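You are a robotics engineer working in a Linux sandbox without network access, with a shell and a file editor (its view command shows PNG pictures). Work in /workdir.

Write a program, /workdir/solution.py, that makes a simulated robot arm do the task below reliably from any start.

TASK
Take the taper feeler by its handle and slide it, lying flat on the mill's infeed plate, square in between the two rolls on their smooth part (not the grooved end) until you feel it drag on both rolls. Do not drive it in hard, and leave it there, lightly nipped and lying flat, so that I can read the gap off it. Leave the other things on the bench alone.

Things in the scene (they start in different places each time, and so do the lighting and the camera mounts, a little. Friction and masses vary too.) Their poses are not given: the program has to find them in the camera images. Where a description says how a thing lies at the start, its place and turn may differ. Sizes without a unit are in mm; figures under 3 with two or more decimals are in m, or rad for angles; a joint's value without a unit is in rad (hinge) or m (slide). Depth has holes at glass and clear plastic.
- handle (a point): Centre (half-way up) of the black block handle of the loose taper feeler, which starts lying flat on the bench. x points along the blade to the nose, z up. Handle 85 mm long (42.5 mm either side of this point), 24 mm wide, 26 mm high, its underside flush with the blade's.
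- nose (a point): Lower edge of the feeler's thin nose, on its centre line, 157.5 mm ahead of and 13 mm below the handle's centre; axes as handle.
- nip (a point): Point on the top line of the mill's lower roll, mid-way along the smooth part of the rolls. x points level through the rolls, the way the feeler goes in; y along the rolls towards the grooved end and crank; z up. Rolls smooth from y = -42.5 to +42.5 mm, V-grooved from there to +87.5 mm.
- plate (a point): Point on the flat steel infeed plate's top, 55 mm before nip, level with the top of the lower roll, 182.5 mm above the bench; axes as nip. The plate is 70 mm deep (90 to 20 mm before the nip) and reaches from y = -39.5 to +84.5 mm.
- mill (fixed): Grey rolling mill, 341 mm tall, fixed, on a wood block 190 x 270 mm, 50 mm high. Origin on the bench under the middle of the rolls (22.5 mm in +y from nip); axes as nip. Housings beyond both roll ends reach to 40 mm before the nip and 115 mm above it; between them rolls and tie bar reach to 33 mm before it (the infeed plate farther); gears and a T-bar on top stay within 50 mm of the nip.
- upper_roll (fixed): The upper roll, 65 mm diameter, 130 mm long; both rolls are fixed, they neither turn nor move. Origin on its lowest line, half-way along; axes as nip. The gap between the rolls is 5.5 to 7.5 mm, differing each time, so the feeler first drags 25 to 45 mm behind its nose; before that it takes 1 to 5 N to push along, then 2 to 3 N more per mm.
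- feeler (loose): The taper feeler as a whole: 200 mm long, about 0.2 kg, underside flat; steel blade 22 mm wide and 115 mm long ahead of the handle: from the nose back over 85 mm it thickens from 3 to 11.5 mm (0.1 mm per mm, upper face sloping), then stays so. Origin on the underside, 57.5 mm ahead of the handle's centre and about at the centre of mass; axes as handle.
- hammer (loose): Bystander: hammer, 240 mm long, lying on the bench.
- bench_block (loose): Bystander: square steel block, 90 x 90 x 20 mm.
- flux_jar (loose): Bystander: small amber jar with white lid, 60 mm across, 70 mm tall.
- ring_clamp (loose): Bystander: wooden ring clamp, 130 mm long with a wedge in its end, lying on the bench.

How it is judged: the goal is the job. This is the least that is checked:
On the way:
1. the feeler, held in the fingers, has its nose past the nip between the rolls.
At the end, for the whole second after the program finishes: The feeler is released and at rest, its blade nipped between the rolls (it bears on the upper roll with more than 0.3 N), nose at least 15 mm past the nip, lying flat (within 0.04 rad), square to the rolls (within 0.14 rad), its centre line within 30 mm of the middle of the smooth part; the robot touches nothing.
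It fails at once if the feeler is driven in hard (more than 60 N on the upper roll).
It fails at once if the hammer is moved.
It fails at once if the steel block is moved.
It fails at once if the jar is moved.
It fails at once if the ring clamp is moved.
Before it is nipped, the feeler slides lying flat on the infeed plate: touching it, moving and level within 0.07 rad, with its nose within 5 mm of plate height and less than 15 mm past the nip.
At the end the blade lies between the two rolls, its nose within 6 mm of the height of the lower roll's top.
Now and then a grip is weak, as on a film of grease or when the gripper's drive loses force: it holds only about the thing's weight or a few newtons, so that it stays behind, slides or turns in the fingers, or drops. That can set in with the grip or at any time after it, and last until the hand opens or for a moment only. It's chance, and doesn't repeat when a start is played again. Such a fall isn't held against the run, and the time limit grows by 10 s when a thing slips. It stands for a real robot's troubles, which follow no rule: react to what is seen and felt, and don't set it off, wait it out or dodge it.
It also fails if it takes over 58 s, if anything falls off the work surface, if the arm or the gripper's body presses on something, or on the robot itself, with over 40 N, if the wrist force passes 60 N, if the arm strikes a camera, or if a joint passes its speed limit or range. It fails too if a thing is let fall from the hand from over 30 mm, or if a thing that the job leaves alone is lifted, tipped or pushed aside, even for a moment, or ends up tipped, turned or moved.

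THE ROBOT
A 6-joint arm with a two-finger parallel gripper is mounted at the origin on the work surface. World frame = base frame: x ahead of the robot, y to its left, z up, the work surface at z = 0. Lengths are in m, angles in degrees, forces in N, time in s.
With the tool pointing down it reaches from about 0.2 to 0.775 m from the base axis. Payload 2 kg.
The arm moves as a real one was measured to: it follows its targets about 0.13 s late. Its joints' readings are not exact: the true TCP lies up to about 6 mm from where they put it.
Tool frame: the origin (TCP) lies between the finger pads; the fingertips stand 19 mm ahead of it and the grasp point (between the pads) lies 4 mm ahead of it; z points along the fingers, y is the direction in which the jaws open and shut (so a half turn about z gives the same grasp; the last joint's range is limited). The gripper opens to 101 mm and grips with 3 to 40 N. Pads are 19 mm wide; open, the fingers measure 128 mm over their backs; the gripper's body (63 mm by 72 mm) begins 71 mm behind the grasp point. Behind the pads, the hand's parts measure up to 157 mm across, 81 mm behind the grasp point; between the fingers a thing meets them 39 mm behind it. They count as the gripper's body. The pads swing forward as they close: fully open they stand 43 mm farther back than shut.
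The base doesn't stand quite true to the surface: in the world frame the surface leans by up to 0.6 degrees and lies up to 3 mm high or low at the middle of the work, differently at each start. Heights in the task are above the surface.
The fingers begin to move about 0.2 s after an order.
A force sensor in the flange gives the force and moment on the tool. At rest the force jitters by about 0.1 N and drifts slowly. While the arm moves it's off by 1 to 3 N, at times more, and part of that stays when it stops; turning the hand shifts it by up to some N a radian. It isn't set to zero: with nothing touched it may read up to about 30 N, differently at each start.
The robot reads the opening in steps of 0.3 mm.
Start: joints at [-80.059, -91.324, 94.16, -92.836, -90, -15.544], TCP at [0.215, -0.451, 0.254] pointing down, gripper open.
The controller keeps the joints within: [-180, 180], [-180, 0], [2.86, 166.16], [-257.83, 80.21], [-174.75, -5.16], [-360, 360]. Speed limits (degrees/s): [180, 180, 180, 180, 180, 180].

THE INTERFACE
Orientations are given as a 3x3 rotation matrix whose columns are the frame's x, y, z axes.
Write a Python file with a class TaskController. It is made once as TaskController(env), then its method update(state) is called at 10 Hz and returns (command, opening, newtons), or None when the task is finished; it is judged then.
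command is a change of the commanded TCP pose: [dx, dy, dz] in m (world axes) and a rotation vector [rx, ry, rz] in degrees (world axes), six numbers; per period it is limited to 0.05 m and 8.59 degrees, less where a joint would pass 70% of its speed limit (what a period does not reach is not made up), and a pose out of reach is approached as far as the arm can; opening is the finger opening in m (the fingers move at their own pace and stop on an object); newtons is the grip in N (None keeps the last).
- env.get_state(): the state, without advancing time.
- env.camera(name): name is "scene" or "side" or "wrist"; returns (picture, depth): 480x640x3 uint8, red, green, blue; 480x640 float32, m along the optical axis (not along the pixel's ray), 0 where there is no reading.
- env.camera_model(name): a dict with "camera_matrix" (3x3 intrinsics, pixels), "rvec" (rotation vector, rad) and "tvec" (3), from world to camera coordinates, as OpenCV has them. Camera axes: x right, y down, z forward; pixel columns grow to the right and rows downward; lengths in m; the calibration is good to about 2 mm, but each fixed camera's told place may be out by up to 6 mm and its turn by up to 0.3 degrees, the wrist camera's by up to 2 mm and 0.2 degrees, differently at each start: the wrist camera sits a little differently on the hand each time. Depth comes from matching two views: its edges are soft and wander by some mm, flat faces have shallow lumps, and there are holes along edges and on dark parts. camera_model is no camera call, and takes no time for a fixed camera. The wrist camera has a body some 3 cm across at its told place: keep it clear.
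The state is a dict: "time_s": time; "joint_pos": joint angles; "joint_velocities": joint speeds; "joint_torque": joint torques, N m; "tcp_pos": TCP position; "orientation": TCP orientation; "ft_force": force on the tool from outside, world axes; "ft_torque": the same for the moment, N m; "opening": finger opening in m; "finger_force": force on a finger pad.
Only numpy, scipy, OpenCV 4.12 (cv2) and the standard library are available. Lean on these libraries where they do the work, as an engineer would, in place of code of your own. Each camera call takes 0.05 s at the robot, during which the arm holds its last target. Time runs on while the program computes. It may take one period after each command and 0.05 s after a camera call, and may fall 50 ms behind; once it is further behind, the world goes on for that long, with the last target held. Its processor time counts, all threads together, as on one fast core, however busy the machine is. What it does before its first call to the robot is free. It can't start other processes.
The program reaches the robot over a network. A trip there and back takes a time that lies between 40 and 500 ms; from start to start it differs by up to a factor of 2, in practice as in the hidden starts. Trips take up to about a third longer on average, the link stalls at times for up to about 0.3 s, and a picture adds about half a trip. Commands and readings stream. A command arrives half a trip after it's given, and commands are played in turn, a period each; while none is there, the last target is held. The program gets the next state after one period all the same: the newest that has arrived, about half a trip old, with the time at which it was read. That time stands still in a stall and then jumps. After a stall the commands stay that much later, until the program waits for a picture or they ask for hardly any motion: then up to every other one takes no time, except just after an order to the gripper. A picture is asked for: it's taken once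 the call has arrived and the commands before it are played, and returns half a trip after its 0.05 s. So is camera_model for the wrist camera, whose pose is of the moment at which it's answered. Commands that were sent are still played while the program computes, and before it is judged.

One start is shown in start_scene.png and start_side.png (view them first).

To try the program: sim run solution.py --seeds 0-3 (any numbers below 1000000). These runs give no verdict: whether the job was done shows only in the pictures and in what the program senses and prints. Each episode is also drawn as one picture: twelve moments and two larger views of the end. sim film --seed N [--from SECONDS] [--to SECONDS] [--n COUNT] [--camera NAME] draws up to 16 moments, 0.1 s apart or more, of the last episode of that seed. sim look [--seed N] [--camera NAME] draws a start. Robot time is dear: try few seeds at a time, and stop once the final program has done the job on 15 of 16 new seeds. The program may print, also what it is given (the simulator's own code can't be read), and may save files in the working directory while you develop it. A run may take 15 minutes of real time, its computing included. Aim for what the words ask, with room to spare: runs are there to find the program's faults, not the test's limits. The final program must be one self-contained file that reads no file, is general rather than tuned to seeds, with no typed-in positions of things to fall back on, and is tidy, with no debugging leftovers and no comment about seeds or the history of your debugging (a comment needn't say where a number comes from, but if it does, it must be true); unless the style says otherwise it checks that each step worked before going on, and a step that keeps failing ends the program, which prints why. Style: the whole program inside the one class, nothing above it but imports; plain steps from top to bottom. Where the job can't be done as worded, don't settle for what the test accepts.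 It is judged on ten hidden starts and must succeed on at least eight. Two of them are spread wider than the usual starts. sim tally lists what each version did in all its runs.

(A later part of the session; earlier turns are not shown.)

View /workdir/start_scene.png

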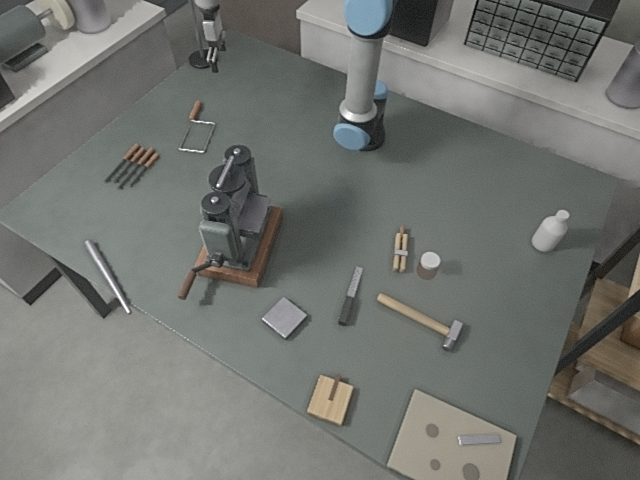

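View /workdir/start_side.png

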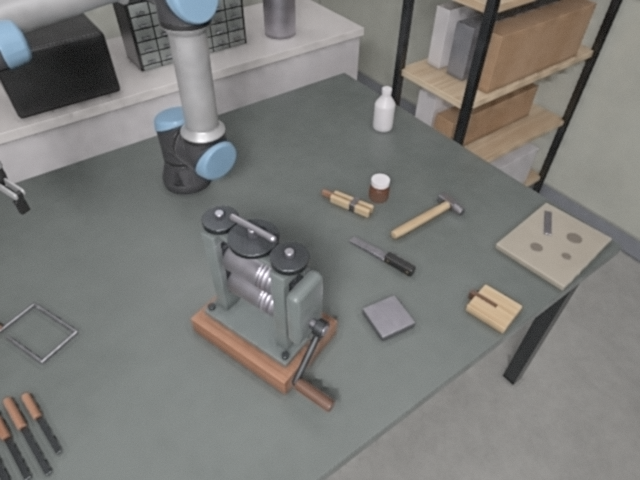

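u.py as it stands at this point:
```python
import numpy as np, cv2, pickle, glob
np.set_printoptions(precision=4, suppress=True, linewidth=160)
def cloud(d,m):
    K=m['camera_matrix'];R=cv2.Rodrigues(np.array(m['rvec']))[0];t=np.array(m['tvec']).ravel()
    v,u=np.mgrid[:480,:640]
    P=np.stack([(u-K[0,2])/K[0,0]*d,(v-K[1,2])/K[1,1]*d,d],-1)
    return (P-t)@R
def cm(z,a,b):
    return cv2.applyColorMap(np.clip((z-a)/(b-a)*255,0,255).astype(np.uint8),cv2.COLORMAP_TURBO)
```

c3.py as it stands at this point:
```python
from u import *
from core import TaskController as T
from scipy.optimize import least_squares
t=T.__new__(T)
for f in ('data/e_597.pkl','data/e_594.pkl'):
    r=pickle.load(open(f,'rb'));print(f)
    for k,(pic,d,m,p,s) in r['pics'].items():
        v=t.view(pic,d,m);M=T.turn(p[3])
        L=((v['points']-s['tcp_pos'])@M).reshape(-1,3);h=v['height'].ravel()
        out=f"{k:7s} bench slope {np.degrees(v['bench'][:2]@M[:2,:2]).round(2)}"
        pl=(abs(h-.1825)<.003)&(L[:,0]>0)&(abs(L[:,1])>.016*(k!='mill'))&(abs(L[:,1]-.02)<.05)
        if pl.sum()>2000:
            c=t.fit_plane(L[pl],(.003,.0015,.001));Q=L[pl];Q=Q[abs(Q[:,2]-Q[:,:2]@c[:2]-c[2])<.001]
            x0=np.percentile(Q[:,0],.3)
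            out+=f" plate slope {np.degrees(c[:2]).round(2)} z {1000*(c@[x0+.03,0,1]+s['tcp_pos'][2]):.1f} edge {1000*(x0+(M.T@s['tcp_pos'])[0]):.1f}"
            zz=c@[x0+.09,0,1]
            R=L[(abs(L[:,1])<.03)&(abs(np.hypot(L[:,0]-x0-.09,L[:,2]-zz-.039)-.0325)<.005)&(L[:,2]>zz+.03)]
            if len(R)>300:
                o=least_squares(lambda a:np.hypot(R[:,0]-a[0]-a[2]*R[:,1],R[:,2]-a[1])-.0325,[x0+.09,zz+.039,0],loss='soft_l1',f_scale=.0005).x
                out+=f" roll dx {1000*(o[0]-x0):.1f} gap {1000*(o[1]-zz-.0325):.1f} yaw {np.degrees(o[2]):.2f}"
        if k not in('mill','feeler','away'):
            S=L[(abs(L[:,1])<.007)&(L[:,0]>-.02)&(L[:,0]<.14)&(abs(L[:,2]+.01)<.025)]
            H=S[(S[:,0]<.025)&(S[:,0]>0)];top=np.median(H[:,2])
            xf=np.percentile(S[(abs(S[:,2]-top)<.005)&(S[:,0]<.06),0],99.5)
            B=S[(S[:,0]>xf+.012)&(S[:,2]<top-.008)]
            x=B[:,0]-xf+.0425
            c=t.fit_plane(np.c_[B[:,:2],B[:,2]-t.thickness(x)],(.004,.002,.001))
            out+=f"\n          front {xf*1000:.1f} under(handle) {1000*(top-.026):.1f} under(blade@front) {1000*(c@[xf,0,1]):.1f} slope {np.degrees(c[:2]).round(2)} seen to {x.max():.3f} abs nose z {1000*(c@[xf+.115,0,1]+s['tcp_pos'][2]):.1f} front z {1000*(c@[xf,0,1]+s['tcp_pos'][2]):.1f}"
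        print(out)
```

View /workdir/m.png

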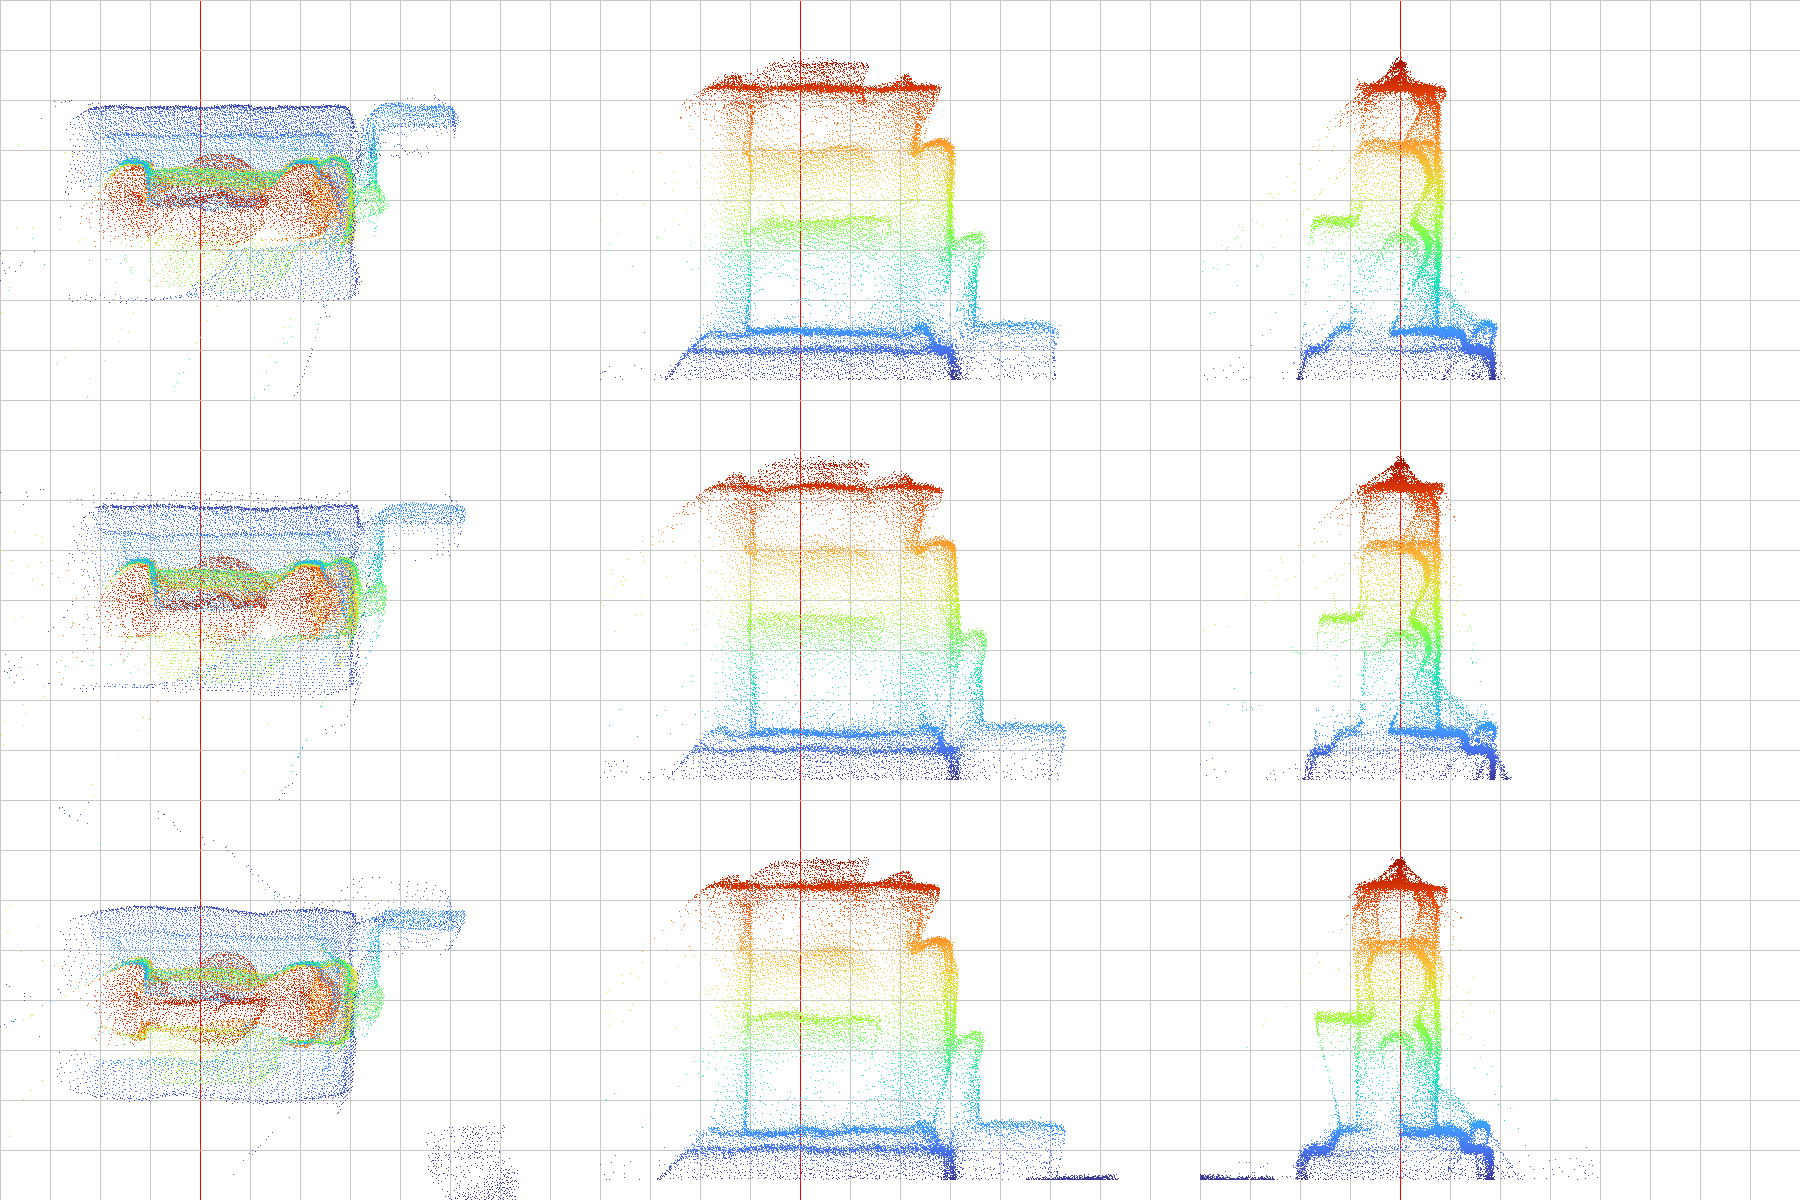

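```bash
cd /workdir; cat > solution.py <<'E'
import cv2
import numpy as np
from scipy import ndimage
from scipy.optimize import least_squares
from scipy.spatial import cKDTree
from scipy.spatial.transform import Rotation


class TaskController:
    """Slides the taper feeler flat into the mill's rolls until it drags, and leaves it there.

    A pose is [x, y, z, heading, pitch, roll] in m and degrees, pitch positive nose up. The hand's
    pose is its TCP's, with pitch 0 pointing down and the wrist camera on the heading's side. The
    feeler's pose is that of the middle of its handle's underside. The mill's pose is the nip's.
    """

    NOSE = 0.1575               # from the handle's middle to the nose
    HANDLE_END = 0.0425         # from the handle's middle to either end
    PLATE_HEIGHT = 0.1825
    ROLL_RADIUS = 0.0325
    # The mill as boxes (low corner, high corner) about the point on the bench under the nip.
    MILL_BOXES = np.array([[-0.050, -0.100, 0, 0.050, 0.158, 0.318],     # housings and gears
                           [-0.050, -0.040, 0, 0.050, 0.085, 0.341],     # T-bar
                           [-0.090, -0.050, 0, 0.000, 0.095, 0.183],     # infeed plate
                           [-0.095, -0.113, 0, 0.095, 0.158, 0.070],     # block and foot
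                           [-0.020, 0.158, 0, 0.100, 0.270, 0.170]])     # crank
    # The part-open hand as balls (centre in the tool frame, radius); the last one is the camera.
    HAND_BALLS = np.array([[0, 0.032, 0, 0.014], [0, -0.032, 0, 0.014],
                           [0, 0.038, -0.040, 0.020], [0, -0.038, -0.040, 0.020],
                           [0, 0.042, -0.078, 0.024], [0, -0.042, -0.078, 0.024],
                           [0, 0, -0.110, 0.048], [0, 0, -0.160, 0.048], [0, 0, -0.210, 0.048],
                           [0, 0, -0.260, 0.048], [0.084, 0.022, -0.155, 0.025]])

    GRIP = np.array([0.018, 0.0, 0.0235])   # TCP in the feeler's frame
    FEED_TILTS = (22, 28, 16)               # hand leaning back: keeps the camera off the mill's top
    FETCH_TILTS = (8, 0, -10, -20, -30)     # only for fetching the feeler out of a tight spot
    OPEN = 0.05
    FIRM = 40.0                             # N
    DRAG = 4.0                              # N of push that count as lightly nipped
    MARGIN = 0.012                          # room that the arm keeps around things
    TRIES = 4

    def __init__(self, env):
        self.env = env
        self.state = env.get_state()
        side = self.state["orientation"][:, 0]
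        self.pose = np.r_[self.state["tcp_pos"], np.degrees(np.arctan2(side[1], side[0])), 0, 0]
        self.opening, self.newtons = self.OPEN, self.FIRM
        self.mill = None        # pose of the nip
        self.bench = None       # plane z = a x + b y + c
        self.others = None      # tree of points on the things to leave alone
        self.hold = None        # TCP in the feeler's frame and the hand's tilt against the feeler
        self.steps = self.job()

    def update(self, state):
        self.state = state
        try:
            return next(self.steps), self.opening, self.newtons
        except StopIteration:
            return None
        except RuntimeError as why:
            print("Gave up:", why)
            return None

    # ---------------------------------------------------------------- the job

    def job(self):
        sightings = self.survey()
        yield from self.measure_mill()
        for _ in range(self.TRIES):
            feeler = yield from self.locate_feeler(sightings)
            tilt = self.choose_tilt(feeler)
            if not (yield from self.pick_up(feeler, tilt)):
                self.say("the feeler did not come up squarely; gripping it anew")
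                sightings = [feeler]
            elif tilt in self.FETCH_TILTS:
                self.say("fetching the feeler out to where it can be gripped for feeding")
                sightings = yield from self.set_down()
            elif not (yield from self.feed()):
                self.say("the feeler slipped on the way; starting again from the bench")
                sightings = yield from self.set_down()
            else:
                yield from self.nip()
                yield from self.leave()
                return
        raise RuntimeError("the feeler kept slipping out of the grip")

    def survey(self):
        """Finds the mill, the other things and likely places of the feeler in the fixed cameras."""
        views = [self.look("scene"), self.look("side")]
        self.mill = self.find_mill(views)
        sightings = self.sight_feeler(views)
        if not sightings:
            raise RuntimeError("no feeler to be seen on the bench")
        self.others = self.find_others(views[0], sightings[0])
        return sightings

    def measure_mill(self):
        """Measures the plate and the upper roll from close by."""
        for _ in range(2):
            yield from self.travel(self.shifted(self.mill, [-0.15, 0, 0.09], self.FEED_TILTS[0]))
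            view = self.look("wrist")
            mill = self.fit_mill(view)
            if mill is not None:
                self.mill, self.bench = mill, view["bench"]
                return
            self.mill = self.find_mill([self.look("scene"), self.look("side")])
        raise RuntimeError("could not make out the infeed plate and the upper roll")

    def locate_feeler(self, sightings):
        """Looks at each sighting from close by, and returns the pose of the feeler on the bench."""
        for _ in range(2):
            for guess in sightings[:3]:
                for _ in range(2):
                    view = yield from self.look_down_at(guess)
                    found = self.match_feeler(view, near=guess[:2])
                    if not found:
                        break
                    guess = found[0][1]
                    feeler = self.fit_feeler(view, guess)
                    if feeler is not None and abs(feeler[4]) < 3:
                        return feeler
            yield from self.travel(self.shifted(self.mill, [-0.24, 0, 0.16], self.FEED_TILTS[0]))
            sightings = self.sight_feeler([self.look(name) for name in ("wrist", "scene", "side")])
        raise RuntimeError("cannot find the feeler lying flat on the bench")

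    def look_down_at(self, feeler):
        for height in np.arange(0.15, 0.42, 0.04):
            pose = self.shifted(feeler, [0.01, 0, height], self.FEED_TILTS[0])
            if self.room([pose]) > 2 * self.MARGIN:
                break
        yield from self.travel(pose)
        return self.look("wrist")

    def choose_tilt(self, feeler):
        """The first tilt of the hand with room to come down on the handle, else the roomiest."""
        tilts = self.FEED_TILTS + self.FETCH_TILTS
        rooms = [self.room_to_grip(feeler, tilt) for tilt in tilts]
        if max(rooms) < 0:
            raise RuntimeError("no room for the hand at the feeler's handle")
        return next(t for t, room in zip(tilts, rooms) if room >= min(self.MARGIN, max(rooms)))

    def pick_up(self, feeler, tilt):
        """Grips the handle and lifts a little. If the feeler does not follow, lets go again."""
        self.hold = np.r_[self.GRIP, tilt]
        grip = self.hand_for(feeler)
        above = grip + [0, 0, 0.045, 0, 0, 0]
        yield from self.travel(above, settle=False)
        if (yield from self.move(grip, speed=0.08, guard=15)):
            yield from self.close()
            yield from self.move(grip + [0, 0, 0.025, 0, 0, 0], speed=0.1)
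            if self.check_hold() is not None:
                return True
            yield from self.move(grip, speed=0.06, guard=15)
            yield from self.release()
        yield from self.move(above, speed=0.15, settle=False)
        return False

    def feed(self):
        """Carries the feeler to the mill, lays it on the plate and slides its nose past the nip."""
        ready = self.feeler_at(-0.135, 0.02)
        yield from self.travel(self.hand_for(ready), carrying=True)
        if self.check_hold() is None:
            return False
        nose = -0.05
        for _ in range(3):
            free = yield from self.lay_on_plate(nose)
            feeler = self.check_hold()
            if feeler is not None and self.lies_flat(feeler):
                yield from self.slide(0.018 - self.nose_of(feeler)[0], free)
                feeler = self.feeler_in_hand()
                if feeler is not None and self.nose_of(feeler)[0] > 0.005:
                    return True
                feeler = self.check_hold()
            if feeler is None:
                break
            nose = min(self.nose_of(feeler)[0], -0.03)
        yield from self.move(self.hand_for(ready), speed=0.1)
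        return False

    def lay_on_plate(self, nose):
        """Lowers the blade until the plate is felt. Returns the force read with the blade free."""
        # The nose hangs a little low in the pads and comes level once the plate bears it.
        sag = [0, 0, 0, 0, -0.3, 0]
        yield from self.move(self.hand_for(self.feeler_at(nose, 0.008) + sag),
                             self.hand_for(self.feeler_at(nose, 0.0025) + sag), speed=0.1, guard=8)
        free = yield from self.force_at_rest()
        for _ in range(18):
            if self.force()[2] - free[2] > 0.8:
                break
            yield self.step_by([0, 0, -0.00025])
        yield from self.wait(0.2)
        return free

    def slide(self, distance, free):
        """Slides the feeler on, bearing lightly on the plate. Stops early if it meets anything."""
        count = max(1, round(distance / 0.0025))
        lifted = 0.0
        for _ in range(count):
            push, _, bearing = (self.force() - free) * [-1, 1, 1]
            if push > 5:
                break
            lift = np.clip(lifted + 0.00004 * (bearing - 1.5), -0.001, 0.0015) - lifted
            lifted += lift
            yield self.step_by([distance / count, 0, lift])
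        yield from self.settle()

    def nip(self):
        """Creeps on until the rolls drag, and lets go. The push must be felt to end with the grip."""
        for attempt in range(self.TRIES):
            feeler = self.feeler_in_hand()
            if feeler is None:
                raise RuntimeError("lost sight of the feeler on the plate")
            if attempt > 0 or not (self.lies_flat(feeler) and self.holds_well(feeler)):
                feeler = yield from self.regrip()
            yield from self.creep(0.052 - self.nose_of(feeler)[0])
            pushing = yield from self.force_at_rest()
            yield from self.release()
            drag = (yield from self.force_at_rest())[0] - pushing[0]
            if drag > 0.7 * self.DRAG:
                self.say(f"the rolls drag with {drag:.1f} N")
                return
            self.say(f"only {drag:.1f} N of drag; gripping anew")
        raise RuntimeError("never felt the rolls drag on the feeler")

    def regrip(self):
        """Lets the feeler lie on the plate by itself and takes a fresh grip."""
        yield from self.release()
        feeler = self.feeler_in_hand()
        if feeler is None:
            raise RuntimeError("lost sight of the feeler on the plate")
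        feeler[4:] = self.mill[4:]
        self.hold = np.r_[self.GRIP, np.clip(self.hold[3], min(self.FEED_TILTS), max(self.FEED_TILTS))]
        yield from self.move(self.hand_for(feeler), speed=0.05, guard=10)
        yield from self.close()
        return feeler

    def creep(self, limit):
        """Pushes slowly until the drag begins, then by small steps until it is enough."""
        start = self.pose[:3].copy()
        ahead = self.axes(self.mill)[:, 0]
        free = yield from self.force_at_rest()
        for _ in range(3):
            while free[0] - self.force()[0] < 1.3 and (self.pose[:3] - start) @ ahead < limit:
                # Motion that is ordered but not yet felt is bounded, however slow the link is.
                lead = (self.pose[:3] - self.state["tcp_pos"]) @ ahead
                yield self.step_by([np.clip(0.0013 - lead, 0, 0.0004), 0, 0])
            for _ in range(5):
                yield from self.wait(0.3)
                drag = free[0] - (yield from self.force_at_rest())[0]
                if drag > self.DRAG or drag < 0.8:
                    break
                yield self.step_by([np.clip((self.DRAG + 1 - drag) / 5000, 0.0003, 0.0006), 0, 0])
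            if drag >= 0.8:
                return

    def leave(self):
        """Backs the hand away and checks how the feeler was left."""
        guess = self.feeler_for(self.pose)
        yield from self.move(self.pose + np.r_[self.axes(self.mill) @ [-0.025, 0, 0.05], 0, 0, 0], speed=0.12)
        feeler = self.fit_feeler(self.look("wrist"), guess)
        if feeler is None:
            raise RuntimeError("cannot see the feeler in the mill after letting go")
        depth, side, _ = self.nose_of(feeler)
        skew = feeler[3] - self.mill[3]
        found = (f"nose {depth * 1000:.1f} mm past the nip and {side * 1000:.1f} mm off the middle, "
                 f"skew {skew:.1f} deg, pitch {feeler[4] - self.mill[4]:.1f} deg")
        if depth < 0.018 or abs(side) > 0.02 or abs(skew) > 5 or not self.lies_flat(feeler):
            raise RuntimeError("the feeler does not lie as it should: " + found)
        self.say("done: " + found)

    def set_down(self):
        """Lays the feeler, if it is still held, on a free spot. Returns where to look for it."""
        sightings = []
        if self.state["opening"] > 0.015:
            spot = self.free_spot()
            self.hold[:3] = self.GRIP
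            down = self.hand_for(spot)
            yield from self.travel(np.r_[down[:2], max(self.pose[2], 0.18), down[3:]], carrying=True)
            feeler = self.feeler_in_hand()
            droop = np.radians(45 if feeler is None else max(0, -feeler[4]))
            reach = self.NOSE - self.GRIP[0]
            touch = self.axes(spot) @ [reach * (1 - np.cos(droop)), 0, reach * np.sin(droop) + 0.01]
            yield from self.move(down + np.r_[touch, 0, 0, 0], speed=0.2, guard=15)
            # A lighter grip lets a drooping feeler turn flat about its nose.
            self.newtons = 10.0 if droop > 0.1 else self.FIRM
            yield from self.move(down, speed=0.07, guard=15)
            sightings = [spot]
        yield from self.release()
        yield from self.move(self.pose + [0, 0, 0.045, 0, 0, 0], speed=0.15, settle=False)
        return sightings

    # ---------------------------------------------------------------- checks

    def feeler_in_hand(self):
        return self.fit_feeler(self.look("wrist"), self.feeler_for(self.pose))

    def hold_on(self, feeler):
        tcp = (self.state["tcp_pos"] - feeler[:3]) @ self.axes(feeler)
        return np.r_[tcp, self.pose[4] - feeler[4]]

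    def holds_well(self, feeler):
        along, _, up, tilt = self.hold_on(feeler) - np.r_[self.GRIP, self.hold[3]]
        gripping = self.state["finger_force"] > 0.5 * self.FIRM and 0.02 < self.state["opening"] < 0.028
        return gripping and abs(along) < 0.012 and abs(up) < 0.006 and abs(tilt) < 5

    def check_hold(self):
        """Returns the feeler's pose and notes how it sits in the fingers; None if it has slipped."""
        feeler = self.feeler_in_hand()
        if feeler is None or not self.holds_well(feeler):
            return None
        self.hold = self.hold_on(feeler)
        return feeler

    def nose_of(self, feeler):
        """The nose in the mill's frame."""
        return (self.shifted(feeler, [self.NOSE, 0, 0])[:3] - self.mill[:3]) @ self.axes(self.mill)

    def lies_flat(self, feeler):
        return abs(feeler[4] - self.mill[4]) < 1.2 and abs(self.nose_of(feeler)[2]) < 0.002

    def say(self, text):
        print(f"{self.state['time_s']:5.1f} s: {text}")

    # ---------------------------------------------------------------- poses and room

    @staticmethod
    def axes(pose):
        angles = np.asarray(pose)[..., [3, 5, 4]] * [1, 1, -1]
        return Rotation.from_euler("ZXY", angles, degrees=True).as_matrix()

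    def tool_axes(self, pose):
        return self.axes(pose) * [1, -1, -1]

    def shifted(self, pose, offset, pitch=0.0):
        return pose + np.r_[self.axes(pose) @ offset, 0, pitch, 0]

    def feeler_at(self, nose, above):
        """The feeler square to the rolls, its nose so far past the nip and so far above the plate."""
        return self.shifted(self.mill, [nose - self.NOSE, 0, above])

    def hand_for(self, feeler):
        return self.shifted(feeler, self.hold[:3], self.hold[3])

    def feeler_for(self, hand):
        return self.shifted(hand - [0, 0, 0, 0, self.hold[3], 0], -self.hold[:3])

    def on_bench(self, plane, x, y, heading):
        """A pose on the given plane, its heading within half a turn of the mill's."""
        heading = self.mill[3] + (heading - self.mill[3] + 180) % 360 - 180
        return np.r_[x, y, plane @ [x, y, 1], heading, 0, 0]

    def arm_balls(self, poses):
        """Centres and radii of balls around the hand, wrist and forearm (a UR5e's link lengths)."""
        tools = self.tool_axes(poses)
        centres = [poses[:, :3] + tools @ ball[:3] for ball in self.HAND_BALLS]
        last = poses[:, :3] - 0.314 * tools[:, :, 2]
        pan = np.arctan2(last[:, 1], last[:, 0]) - np.arcsin(0.1333 / np.hypot(*last[:, :2].T).clip(0.14))
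        across = np.c_[-np.sin(pan), np.cos(pan), 0 * pan]
        link = np.cross(tools[:, :, 2], across)
        middle = last - 0.0997 * link / np.linalg.norm(link, axis=1, keepdims=True)
        first = middle - 0.1333 * across
        span = first - [0, 0, 0.1625]
        length = np.linalg.norm(span, axis=1, keepdims=True)
        bend = np.arccos(((0.3922**2 + length**2 - 0.425**2) / (2 * 0.3922 * length)).clip(-1, 1))
        forearm = (np.sin(bend) * np.cross(span, across) - np.cos(bend) * span) / length
        centres += [last, middle, first] + [first + forearm * d for d in (0.08, 0.16, 0.24)]
        return np.stack(centres, axis=1), np.r_[self.HAND_BALLS[:, 3], [0.062] * 3, [0.045] * 3]

    def distance(self, points):
        """From each point to the nearest of the mill and the other things."""
        level = self.mill * [1, 1, 1, 1, 0, 0] - [0, 0, self.PLATE_HEIGHT, 0, 0, 0]
        local = ((points - level[:3]) @ self.axes(level))[..., None, :]
        outside = np.maximum(self.MILL_BOXES[:, :3] - local, local - self.MILL_BOXES[:, 3:]).clip(0)
        to_others = self.others.query(points, distance_upper_bound=0.1)[0]
        return np.minimum(np.linalg.norm(outside, axis=-1).min(axis=-1), to_others)

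    def room(self, poses, carrying=False):
        """The least room left around the arm, and the feeler if it is carried, in these poses."""
        poses = np.array(poses)
        centres, radii = self.arm_balls(poses)
        room = (self.distance(centres) - radii).min()
        if carrying:
            level = self.axes(poses * [1, 1, 1, 1, 0, 0])
            for along in np.linspace(-0.06, 0.135, 6):
                room = min(room, self.distance(poses[:, :3] + level @ [along, 0, -0.015]).min() - 0.015)
        return room

    def room_to_grip(self, feeler, tilt):
        return self.room([self.shifted(feeler, self.GRIP + [0, 0, up], tilt) for up in (0, 0.02, 0.045, 0.09)])

    def free_spot(self):
        """The nearest place before the mill with room for the feeler and for a feeding grip."""
        spots = [self.on_bench(self.bench, *self.shifted(self.mill, [x, y, 0])[:2], self.mill[3] + turn)
                 for x in np.arange(-0.46, -0.2, 0.03) for y in np.arange(-0.21, 0.16, 0.03)
                 for turn in (0, -45, 45)]
        spots = [spot for spot in spots if 0.33 < np.hypot(*spot[:2]) < 0.65]
        spots.sort(key=lambda s: np.linalg.norm(s[:2] - self.pose[:2]) + 0.002 * abs(s[3] - self.mill[3]))
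        outline = np.linspace([-0.045, 0, 0.01], [0.19, 0, 0.01], 9)
        for spot in spots:
            if self.distance(spot[:3] + outline @ self.axes(spot).T).min() > 0.04 and all(
                    self.room_to_grip(spot, tilt) > 2 * self.MARGIN for tilt in (self.hold[3], self.FEED_TILTS[0])):
                return spot
        raise RuntimeError("no free spot on the bench to lay the feeler on")

    # ---------------------------------------------------------------- moving and feeling

    def step_to(self, pose):
        turn = Rotation.from_matrix(self.tool_axes(pose) @ self.tool_axes(self.pose).T)
        command = np.r_[pose[:3] - self.pose[:3], turn.as_rotvec(degrees=True)]
        self.pose = pose.copy()
        return command

    def step_by(self, offset):
        """One step, given in the mill's axes."""
        return self.step_to(self.pose + np.r_[self.axes(self.mill) @ offset, 0, 0, 0])

    def wait(self, seconds):
        for _ in range(round(seconds * 10)):
            yield np.zeros(6)

    def track(self, waypoints, speed):
        """A pose for each period along the waypoints, with rounded corners and soft ends."""
        path = np.array([self.pose, *waypoints])
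        legs = np.diff(path, axis=0)
        times = np.maximum(np.linalg.norm(legs[:, :3], axis=1) / speed, np.linalg.norm(legs[:, 3:], axis=1) / 75)
        times = np.r_[0, np.cumsum(times + 1e-6)]
        ticks = np.linspace(0, times[-1], int(np.ceil(times[-1] * 10)) + 1)
        track = np.column_stack([np.interp(ticks, times, column) for column in path.T])
        return ndimage.uniform_filter1d(np.pad(track, ((1, 2), (0, 0)), "edge"), 5, axis=0, mode="nearest")

    def move(self, *waypoints, speed, guard=None, settle=True):
        """Returns False, and gives way, if the force changes by more than the guard."""
        before = self.force()
        for pose in self.track(waypoints, speed):
            if guard and np.linalg.norm(self.force() - before) > guard:
                yield self.step_to(np.r_[self.state["tcp_pos"], self.pose[3:]])
                yield from self.wait(0.5)
                return False
            yield self.step_to(pose)
        if settle:
            yield from self.settle()
        return True

    def travel(self, goal, carrying=False, settle=True):
        """Moves to the goal by the lowest way that leaves room."""
        start, speed = self.pose, 0.25 if carrying else 0.35
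        lowest = max(start[2], goal[2]) if carrying else min(start[2], goal[2])
        ways = []
        for height in np.arange(lowest, max(lowest, 0.44) + 0.01, 0.04):
            up, over = (np.r_[end[:2], max(end[2], height), end[3:]] for end in (start, goal))
            ways += [[up, over, goal],
                     [up, np.r_[over[:3], up[3:]], over, goal],
                     [up, np.r_[up[:3], over[3:]], over, goal]]
        enough = min(2 * self.MARGIN, self.room([start, goal], carrying) - 0.003)
        way = next((way for way in ways if self.room(self.track(way, speed), carrying) > enough), None)
        if way is None:
            raise RuntimeError("no clear way for the arm")
        yield from self.move(*way, speed=speed, settle=settle)

    def settle(self):
        """Waits for the arm to arrive, making up for any part of the commands that it left out."""
        for tick in range(25):
            gap = self.pose[:3] - self.state["tcp_pos"]
            turn = Rotation.from_matrix(self.tool_axes(self.pose) @ self.state["orientation"].T).as_rotvec(degrees=True)
            still = np.abs(self.state["joint_velocities"]).max() < 0.6
            if still and np.linalg.norm(gap) < 0.002 and np.linalg.norm(turn) < 0.5:
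                return
            yield np.r_[gap, turn] if still and tick == 12 else np.zeros(6)
        raise RuntimeError("the arm does not get where it is sent")

    def force(self):
        return self.state["ft_force"] @ self.axes(self.mill)

    def force_at_rest(self):
        readings = []
        for _ in range(3):
            yield np.zeros(6)
            readings.append(self.force())
        return np.mean(readings, axis=0)

    def close(self):
        self.opening, self.newtons = 0.0, self.FIRM
        for _ in range(20):
            yield np.zeros(6)
            if self.state["opening"] < 0.03:
                break
        yield from self.wait(0.3)

    def release(self):
        self.opening = self.OPEN
        for _ in range(25):
            if self.state["opening"] > self.OPEN - 0.004:
                return
            yield np.zeros(6)
        raise RuntimeError("the fingers do not open")

    # ---------------------------------------------------------------- seeing

    def look(self, camera):
        """A picture with each pixel's place in the world and its height above the bench."""
        picture, depth = self.env.camera(camera)
        model = self.env.camera_model(camera)
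        K, R, t = model["camera_matrix"], cv2.Rodrigues(np.asarray(model["rvec"]))[0], np.ravel(model["tvec"])
        v, u = np.mgrid[:480, :640]
        depth = np.where(depth > 0, depth, np.nan)
        points = (np.dstack([(u - K[0, 2]) / K[0, 0] * depth, (v - K[1, 2]) / K[1, 1] * depth, depth]) - t) @ R
        low = points[::6, ::6].reshape(-1, 3)
        low = low[(np.abs(low[:, 2]) < 0.03) & (np.hypot(low[:, 0], low[:, 1]) < 0.85)]
        bench = self.fit_plane(low, (0.015, 0.008, 0.005)) if len(low) > 100 else self.bench
        height = points[..., 2] - points[..., :2] @ bench[:2] - bench[2]
        return {"picture": picture, "points": points, "height": height, "bench": bench, "project": K @ np.c_[R, t]}

    @staticmethod
    def fit_plane(points, tolerances):
        terms, z = np.c_[points[:, :2], np.ones(len(points))], points[:, 2]
        plane = np.array([0, 0, np.median(z)])
        for tolerance in tolerances:
            near = np.abs(z - terms @ plane) < tolerance
            plane = np.linalg.lstsq(terms[near], z[near], rcond=None)[0]
        return plane

    def find_mill(self, views):
        """Rough pose of the nip: the oblong of gears on top, with plate and crank on the right sides."""
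        cloud = np.vstack([np.dstack([view["points"][..., :2], view["height"]]).reshape(-1, 3) for view in views])
        cloud = cloud[(cloud[:, 2] > 0.03) & (np.hypot(cloud[:, 0], cloud[:, 1]) < 1)]
        top = cloud[(cloud[:, 2] > 0.30) & (cloud[:, 2] < 0.35)]
        labels, count = ndimage.label(np.histogram2d(top[:, 0], top[:, 1], 200, [[-1, 1], [-1, 1]])[0] >= 4)
        best, mill = 200, None
        for label in range(1, count + 1):
            cells = np.argwhere(labels == label) * 0.01 - 0.995
            if not 60 < len(cells) < 400:
                continue
            centre = cells.mean(axis=0)
            across = np.linalg.svd(cells - centre, full_matrices=False)[2][1]
            for ahead in (across, -across):
                pose = np.r_[centre, 0, np.degrees(np.arctan2(ahead[1], ahead[0])), 0, 0]
                x, y, z = ((cloud - pose[:3]) @ self.axes(pose)).T
                plate = (np.abs(x + 0.075) < 0.02) & (np.abs(y) < 0.06) & (np.abs(z - self.PLATE_HEIGHT) < 0.012)
                crank = (np.abs(x) < 0.12) & (np.abs(y - 0.21) < 0.06) & (z < 0.2)
                block = (np.abs(x) < 0.095) & (np.abs(y) < 0.135) & (np.abs(z - 0.05) < 0.012)
                score = min(plate.sum() + crank.sum(), block.sum())
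                if score > best:
                    best, mill = score, self.shifted(pose, [0, -0.0225, self.PLATE_HEIGHT])
        if mill is None:
            raise RuntimeError("no mill to be seen")
        return mill

    def fit_mill(self, view):
        """Exact pose of the nip from the plate's top and sides and the upper roll's smooth part."""
        local = (view["points"] - self.mill[:3]) @ self.axes(self.mill)
        mask = ((np.abs(view["height"] - self.PLATE_HEIGHT) < 0.005)
                & (np.abs(local[..., 0] + 0.07) < 0.06) & (np.abs(local[..., 1] - 0.0225) < 0.1))
        if mask.sum() < 5000:
            return None
        plane = self.fit_plane(local[mask], (0.003, 0.0015, 0.001))
        mask &= np.abs(local[..., 2] - local[..., :2] @ plane[:2] - plane[2]) < 0.001
        plate = local[ndimage.binary_opening(ndimage.binary_closing(mask), iterations=3) & mask]
        if len(plate) < 5000:
            return None
        right, left = np.percentile(plate[:, 1], [2, 98])
        y = (right + left) / 2 - 0.0225
        x = np.percentile(plate[np.abs(plate[:, 1] - y) < 0.01, 0], 1) + 0.09
        z = plane @ [x, y, 1]

        def off_roll(axis, points):
            return np.hypot(points[:, 0] - axis[0] - axis[2] * points[:, 1], points[:, 2] - axis[1]) - self.ROLL_RADIUS

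        axis = [0, 0.0065 + self.ROLL_RADIUS, 0]
        roll = local[::2, ::2].reshape(-1, 3) - [x, y, z]
        roll = roll[(np.abs(roll[:, 1]) < 0.034) & (roll[:, 2] > 0.03) & (np.abs(off_roll(axis, roll)) < 0.006)]
        if len(roll) < 100 or abs(left - right - 0.12) > 0.012:
            return None
        axis = least_squares(off_roll, axis, args=(roll,), loss="soft_l1", f_scale=0.0005).x
        if abs(axis[0]) > 0.005 or abs(axis[1] - self.ROLL_RADIUS - 0.0065) > 0.004:
            return None
        return self.shifted(self.mill, [x + axis[0], y, z]) + np.r_[0, 0, 0, np.degrees([-axis[2], *plane[:2]])]

    def find_others(self, view, feeler):
        """A tree of points on whatever else lies on the bench, filled in down to the bench."""
        height = cv2.medianBlur(np.nan_to_num(view["height"]).astype(np.float32), 5)
        low = (height > 0.013) & (height < 0.1) & (np.abs(view["height"] - height) < 0.006)
        low &= ~ndimage.binary_dilation(height > 0.1, iterations=4)
        points = np.c_[view["points"][low][:, :2], view["height"][low]]
        x, y, _ = ((points - feeler[:3]) @ self.axes(feeler)).T
        points = points[((np.abs(x - 0.055) > 0.125) | (np.abs(y) > 0.032)) & (np.hypot(*points[:, :2].T) < 1)]
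        return cKDTree(np.vstack([points * [1, 1, share] for share in (1, 0.6, 0.2)]))

    def thickness(self, x):
        """Height of the feeler's top at x ahead of the handle's middle."""
        return np.where(x < self.HANDLE_END, 0.026, np.minimum(0.0115, 0.003 + 0.1 * (self.NOSE - x)))

    def sight_feeler(self, views):
        """Likely poses of the feeler in these views, the best first."""
        sightings = []
        for _, pose in sorted((m for view in views for m in self.match_feeler(view)), key=lambda m: m[0]):
            if all(np.linalg.norm(pose[:2] - other[:2]) > 0.05 for other in sightings):
                sightings.append(pose)
        return sightings

    def match_feeler(self, view, near=None):
        """Places (misfit, pose) where the heights match the feeler's and the handle is dark."""
        x = np.r_[np.linspace(-0.035, 0.035, 8), np.linspace(0.052, 0.15, 10)]
        top = [(a, b, c) for a, c in zip(x, self.thickness(x)) for b in (-0.005, 0.005)]
        around = [(a, b, 0) for a in x[::2] for b in (-0.028, 0.028)] + [(-0.06, 0, 0), (0.175, 0, 0)]
        model = np.array(top + around, np.float32)
        _, saturation, value = cv2.split(cv2.cvtColor(cv2.blur(view["picture"], (3, 3)), cv2.COLOR_RGB2HSV))
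        height = np.where(view["height"] > 0.08, np.nan, view["height"])
        height[(saturation > 55) & (value > 70)] = 1.0      # wood
        plane = view["bench"]

        def misfit(poses):
            cos, sin = np.cos(np.radians(poses[:, 2:])), np.sin(np.radians(poses[:, 2:]))
            x = poses[:, :1] + cos * model[:, 0] - sin * model[:, 1]
            y = poses[:, 1:2] + sin * model[:, 0] + cos * model[:, 1]
            z = plane[0] * x + plane[1] * y + plane[2] + model[:, 2]
            u, v, w = (row[0] * x + row[1] * y + row[2] * z + row[3] for row in view["project"])
            pixel = np.clip(v / w + 0.5, 0, 479).astype(int), np.clip(u / w + 0.5, 0, 639).astype(int)
            shape = np.nan_to_num(np.minimum(np.abs(height[pixel] - model[:, 2]), 0.015), nan=0.005).mean(axis=1)
            shade = value[pixel][:, :16].mean(axis=1) / (value[pixel][:, len(top):].mean(axis=1) + 1)
            return shape + 0.003 * np.clip(shade - 0.75, 0, 0.5)

        spots = view["points"][(height > 0.017) & (height < 0.034)][:, :2]
        spots = spots[np.abs(np.hypot(*spots.T) - 0.5) < 0.28]
        if near is not None:
            spots = spots[np.linalg.norm(spots - near, axis=1) < 0.07]
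        spots = np.unique(np.round(spots / 0.008), axis=0) * 0.008
        poses = np.c_[np.repeat(spots, 30, axis=0), np.tile(np.arange(0, 360, 12), len(spots))]
        poses = poses[np.argsort(misfit(poses))]
        nudges = np.mgrid[-3:4, -3:4, -4:5].reshape(3, -1).T * [0.002, 0.002, 2]
        matches = []
        while len(poses) and len(matches) < 3:
            trials = (poses[:4, None] + nudges).reshape(-1, 3)
            misfits = misfit(trials)
            matches.append((misfits.min(), self.on_bench(plane, *trials[misfits.argmin()])))
            poses = poses[np.linalg.norm(poses[:, :2] - poses[0, :2], axis=1) > 0.05]
        return sorted((match for match in matches if match[0] < 0.0055), key=lambda match: match[0])

    def fit_feeler(self, view, guess):
        """Exact pose of the feeler, fitted to its top near the guess; None if it is not there."""
        level = guess * [1, 1, 1, 1, 0, 0]
        local = (view["points"].reshape(-1, 3) - level[:3]) @ self.axes(level)
        local = local[(np.abs(local[:, 1]) < 0.02) & (np.abs(local[:, 0] - 0.06) < 0.12) & (local[:, 2] < 0.05)]
        strip = local[np.abs(local[:, 1]) < 0.006]
        if len(strip) < 300:
            return None

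        # Vote over pitch, shift and rise for the profile that has both handle and blade on it.
        sample = strip[::len(strip) // 250]
        shifts = np.arange(-0.04, 0.0401, 0.002)
        best = (0, 0, 0, 0)
        for pitch in range(-60, 16):
            x, _, z = (sample @ self.axes([0, 0, 0, 0, pitch, 0])).T
            x = x - shifts[:, None]
            bins = np.clip(np.round((z - self.thickness(x) + 0.04) / 0.001), 0, 80).astype(int)
            bins += 81 * np.arange(len(shifts))[:, None]
            handle, blade = (
                ndimage.uniform_filter1d(np.bincount(bins[part], minlength=81 * len(shifts)).astype(float), 3)
                .reshape(-1, 81)[:, 2:-2]
                for part in (np.abs(x) < self.HANDLE_END, (x > self.HANDLE_END) & (x < self.NOSE)))
            votes = handle * blade
            row, column = np.unravel_index(votes.argmax(), votes.shape)
            best = max(best, (votes.max(), pitch, shifts[row], column * 0.001 - 0.038))
        pose = self.shifted(np.array([0, 0, 0, 0, best[1], 0.0]), [best[2], 0, best[3]])

        # Refine: the handle's front edge gives the shift, the blade's top and sides give the rest.
        for tolerance in (0.003, 0.0015):
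            x, y, z = ((local - pose[:3]) @ self.axes(pose)).T
            handle = (np.abs(y) < 0.007) & (np.abs(z - 0.026) < 0.005) & (x > 0.02) & (x < 0.06)
            if handle.sum() < 100:
                return None
            shift = np.percentile(x[handle], 99) - self.HANDLE_END
            x, rise = x - shift, z - self.thickness(x - shift)
            blade = (x > 0.052) & (x < self.NOSE - 0.004) & (np.abs(rise) < tolerance)
            if blade.sum() < 300 or np.ptp(x[blade]) < 0.03:
                return None
            middle = (np.abs(y) < 0.007) & (np.abs(rise) < tolerance) & (blade | (np.abs(x) < 0.036))
            slope, up = np.polyfit(x[middle], rise[middle], 1)
            skew, side = np.polyfit(x[blade], y[blade], 1)
            pose = self.shifted(pose, [shift, side, up]) + np.r_[0, 0, 0, np.degrees([skew, slope]), 0]
        if not 0.016 < np.ptp(np.percentile(y[blade] - skew * x[blade], [2, 98])) < 0.028:
            return None
        return self.shifted(level, pose[:3]) + np.r_[0, 0, 0, pose[3:]]
E
cat > c6.py <<'E'
from u import *
import time
from solution import TaskController as T
class Env:
    def camera(s,n): return s.d[0],s.d[1]
    def camera_model(s,n): return s.d[2]
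t=T.__new__(T);t.env=Env()
def look(d): t.env.d=d; return t.look('x')
for f in sorted(glob.glob('data/p*')):
    d=pickle.load(open(f,'rb'));V=[look(d[c]) for c in('scene','side')];t0=time.process_time()
    t.mill=t.find_mill(V);print(t.mill)
    for v in V: print([(round(a*1000,2),p[[0,1,3]]) for a,p in t.match_feeler(v)])
    print(time.process_time()-t0, t.find_others(V[0],t.sight_feeler(V)[0]).n)
for f,m in (('data/e_597.pkl',[.5974,-.0801,.1825,-80.39,0,0]),('data/e_594.pkl',[.5946,-.233,.1825,-47.25,0,0])):
    r=pickle.load(open(f,'rb'));t.mill=np.array(m);t.hold=np.array([.017,0,.025,22])
    for k,d in r['pics'].items():
        v=look(d);t0=time.process_time()
        if k=='mill': t.mill=t.fit_mill(v);print(t.mill)
        elif k=='feeler':
            mm=t.match_feeler(v,d[3][:2]);print(mm);print(t.fit_feeler(v,mm[0][1]))
        else:
            g=t.feeler_for(d[3]) if k!='away' else g
            p=t.fit_feeler(v,g);t.pose=d[3];t.state=d[4]
            print(k,p,p is not None and (t.hold_on(p),t.nose_of(p)),round(time.process_time()-t0,3))
E
OMP_NUM_THREADS=1 python3 c6.py
```

```text
[  0.5946  -0.233    0.1825 -47.2519   0.       0.    ]
[(np.float64(2.72), array([  0.5  ,   0.222, -16.   ])), (np.float64(3.91), array([-0.01 , -0.722, 64.   ])), (np.float64(4.0), array([  -0.084,   -0.72 , -158.   ]))]
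[(np.float64(2.62), array([  0.498,   0.212, -20.   ])), (np.float64(4.49), array([  -0.102,   -0.46 , -126.   ])), (np.float64(4.49), array([  -0.102,   -0.46 , -126.   ]))]
0.3395041109999999 53181
[  0.4913  -0.1029   0.1825 -60.0387   0.       0.    ]
[(np.float64(3.17), array([ 0.434,  0.174, 24.   ])), (np.float64(4.41), array([ 0.458,  0.186, 24.   ])), (np.float64(4.72), array([-0.002, -0.726, 64.   ]))]
[(np.float64(3.64), array([ 0.446,  0.178, 24.   ])), (np.float64(4.38), array([-0.188, -0.466, 24.   ])), (np.float64(4.79), array([  -0.11 ,   -0.438, -166.   ]))]
0.2480012089999999 51603
[  0.5974  -0.0801   0.1825 -80.39     0.       0.    ]
[(np.float64(2.45), array([   0.616,    0.246, -176.   ])), (np.float64(4.63), array([-0.034, -0.754, 66.   ])), (np.float64(4.63), array([-0.034, -0.754, 66.   ]))]
[(np.float64(3.43), array([   0.622,    0.246, -186.   ])), (np.float64(4.5), array([  -0.118,   -0.452, -144.   ])), (np.float64(5.26), array([  -0.486,    0.17 , -260.   ]))]
0.21920125499999998 54267
[  0.5524  -0.1648   0.1825 -76.6774   0.       0.    ]
[(np.float64(3.47), array([  0.49 ,   0.332, -38.   ])), (np.float64(4.28), array([   0.426,   -0.388, -144.   ])), (np.float64(4.5), array([  -0.102,   -0.726, -158.   ]))]
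[(np.float64(2.37), array([  0.496,   0.328, -40.   ])), (np.float64(4.14), array([  -0.124,   -0.43 , -188.   ])), (np.float64(4.14), array([  -0.124,   -0.43 , -188.   ]))]
0.23813386300000028 52215
[  0.5954  -0.0767   0.1884 -78.7705  -0.3933   0.491 ]
[(np.float64(0.0009703971669943205), array([   0.624 ,    0.25  ,    0.0081, -180.    ,    0.    ,    0.    ])), (np.float64(0.004343024875046238), array([   0.606 ,    0.306 ,    0.0084, -140.    ,    0.    ,    0.    ])), (np.float64(0.004653111260976387), array([  0.602 ,   0.178 ,   0.0074, -46.    ,   0.    ,   0.    ]))]
[   0.6294    0.2549    0.0082 -177.6261   -0.498     0.    ]
pre [   0.6297    0.2542    0.0082 -177.6484   -0.4709    0.    ] (array([ 0.0177,  0.0034,  0.0251, 22.4709]), array([-0.3409, -0.0591, -0.1833])) 0.051
grip [   0.6293    0.2513    0.0082 -179.2264   -0.473     0.    ] (array([ 0.0169,  0.0011,  0.0255, 22.473 ]), array([-0.3424, -0.0593, -0.1834])) 0.053
lift [   0.6293    0.2516    0.0377 -179.0713   -0.7554    0.    ] (array([ 0.017 ,  0.0014,  0.0255, 22.7554]), array([-0.3425, -0.0591, -0.1547])) 0.051
hover [  0.5625   0.1144   0.2035 -79.3455  -0.7771   0.    ] (array([ 0.0172,  0.0016,  0.0255, 22.7771]), array([-0.0364,  0.0034,  0.0127])) 0.052
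touch [  0.5629   0.114    0.1883 -79.4276   0.3957   0.    ] (array([ 0.0174,  0.0015,  0.0254, 21.6043]), array([-0.0358,  0.0034,  0.0007])) 0.053
nipped [  0.5774   0.0408   0.19   -80.7621  -0.6202   0.    ] (array([ 0.0173,  0.0001,  0.0254, 22.6202]), array([ 0.0387, -0.0003,  0.0002])) 0.051
open [  0.5761   0.0415   0.1898 -79.8861  -0.6353   0.    ] (array([ 0.0223,  0.0005,  0.0261, 22.6353]), array([ 0.0378,  0.001 , -0.0001])) 0.049
away [  0.5773   0.0413   0.1897 -80.639   -0.6978   0.    ] (array([ 0.0009, -0.0004,  0.0959, 22.6978]), array([ 0.0382,  0.0001, -0.0003])) 0.048
[  0.588   -0.2305   0.1874 -47.1946   0.0339  -0.2758]
[(np.float64(0.0011891418525436432), array([  0.496 ,   0.222 ,   0.0047, -18.    ,   0.    ,   0.    ])), (np.float64(0.0042039865289792535), array([ 0.482 ,  0.164 ,  0.0047, 28.    ,  0.    ,  0.    ])), (np.float64(0.005258434152343597), array([  0.546 ,   0.276 ,   0.0046, 120.    ,   0.    ,   0.    ]))]
[  0.4887   0.2195   0.0047 -15.6159  -0.065    0.    ]
pre [  0.4891   0.2199   0.0046 -15.7262  -0.1219   0.    ] (array([ 0.018 ,  0.0034,  0.0251, 22.1219]), array([-0.2635,  0.3166, -0.1814])) 0.044
grip [  0.4912   0.2241   0.0046 -17.8476  -0.1375   0.    ] (array([ 0.0173, -0.0005,  0.0254, 22.1375]), array([-0.2621,  0.316 , -0.1815])) 0.049
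lift [  0.4906   0.2239   0.034  -17.7791  -0.3193   0.    ] (array([ 0.0174, -0.0003,  0.0255, 22.3193]), array([-0.2624,  0.3155, -0.1525])) 0.043
hover [  0.4607  -0.0876   0.2017 -47.179   -0.3112   0.    ] (array([ 0.0173, -0.0004,  0.0255, 22.3112]), array([-0.0338,  0.0037,  0.0135])) 0.044
touch [  0.4612  -0.0881   0.1865 -47.1389   0.546    0.    ] (array([ 0.0174, -0.0004,  0.0254, 21.454 ]), array([-0.0332,  0.0039,  0.0007])) 0.045
nipped [  0.5141  -0.1424   0.1878 -48.3866  -0.1087   0.    ] (array([ 0.0174, -0.0017,  0.0253, 22.1087]), array([0.0427, 0.0024, 0.0001])) 0.042
open [  0.5127  -0.1432   0.1879 -47.0669  -0.3117   0.    ] (array([ 0.0194, -0.0009,  0.0256, 22.3117]), array([ 0.0423,  0.0045, -0.0003])) 0.041
away [  0.5131  -0.142    0.1879 -47.575   -0.2396   0.    ] (array([-0.0002, -0.002 ,  0.0955, 22.2396]), array([ 0.0417,  0.0042, -0.0001])) 0.04
```

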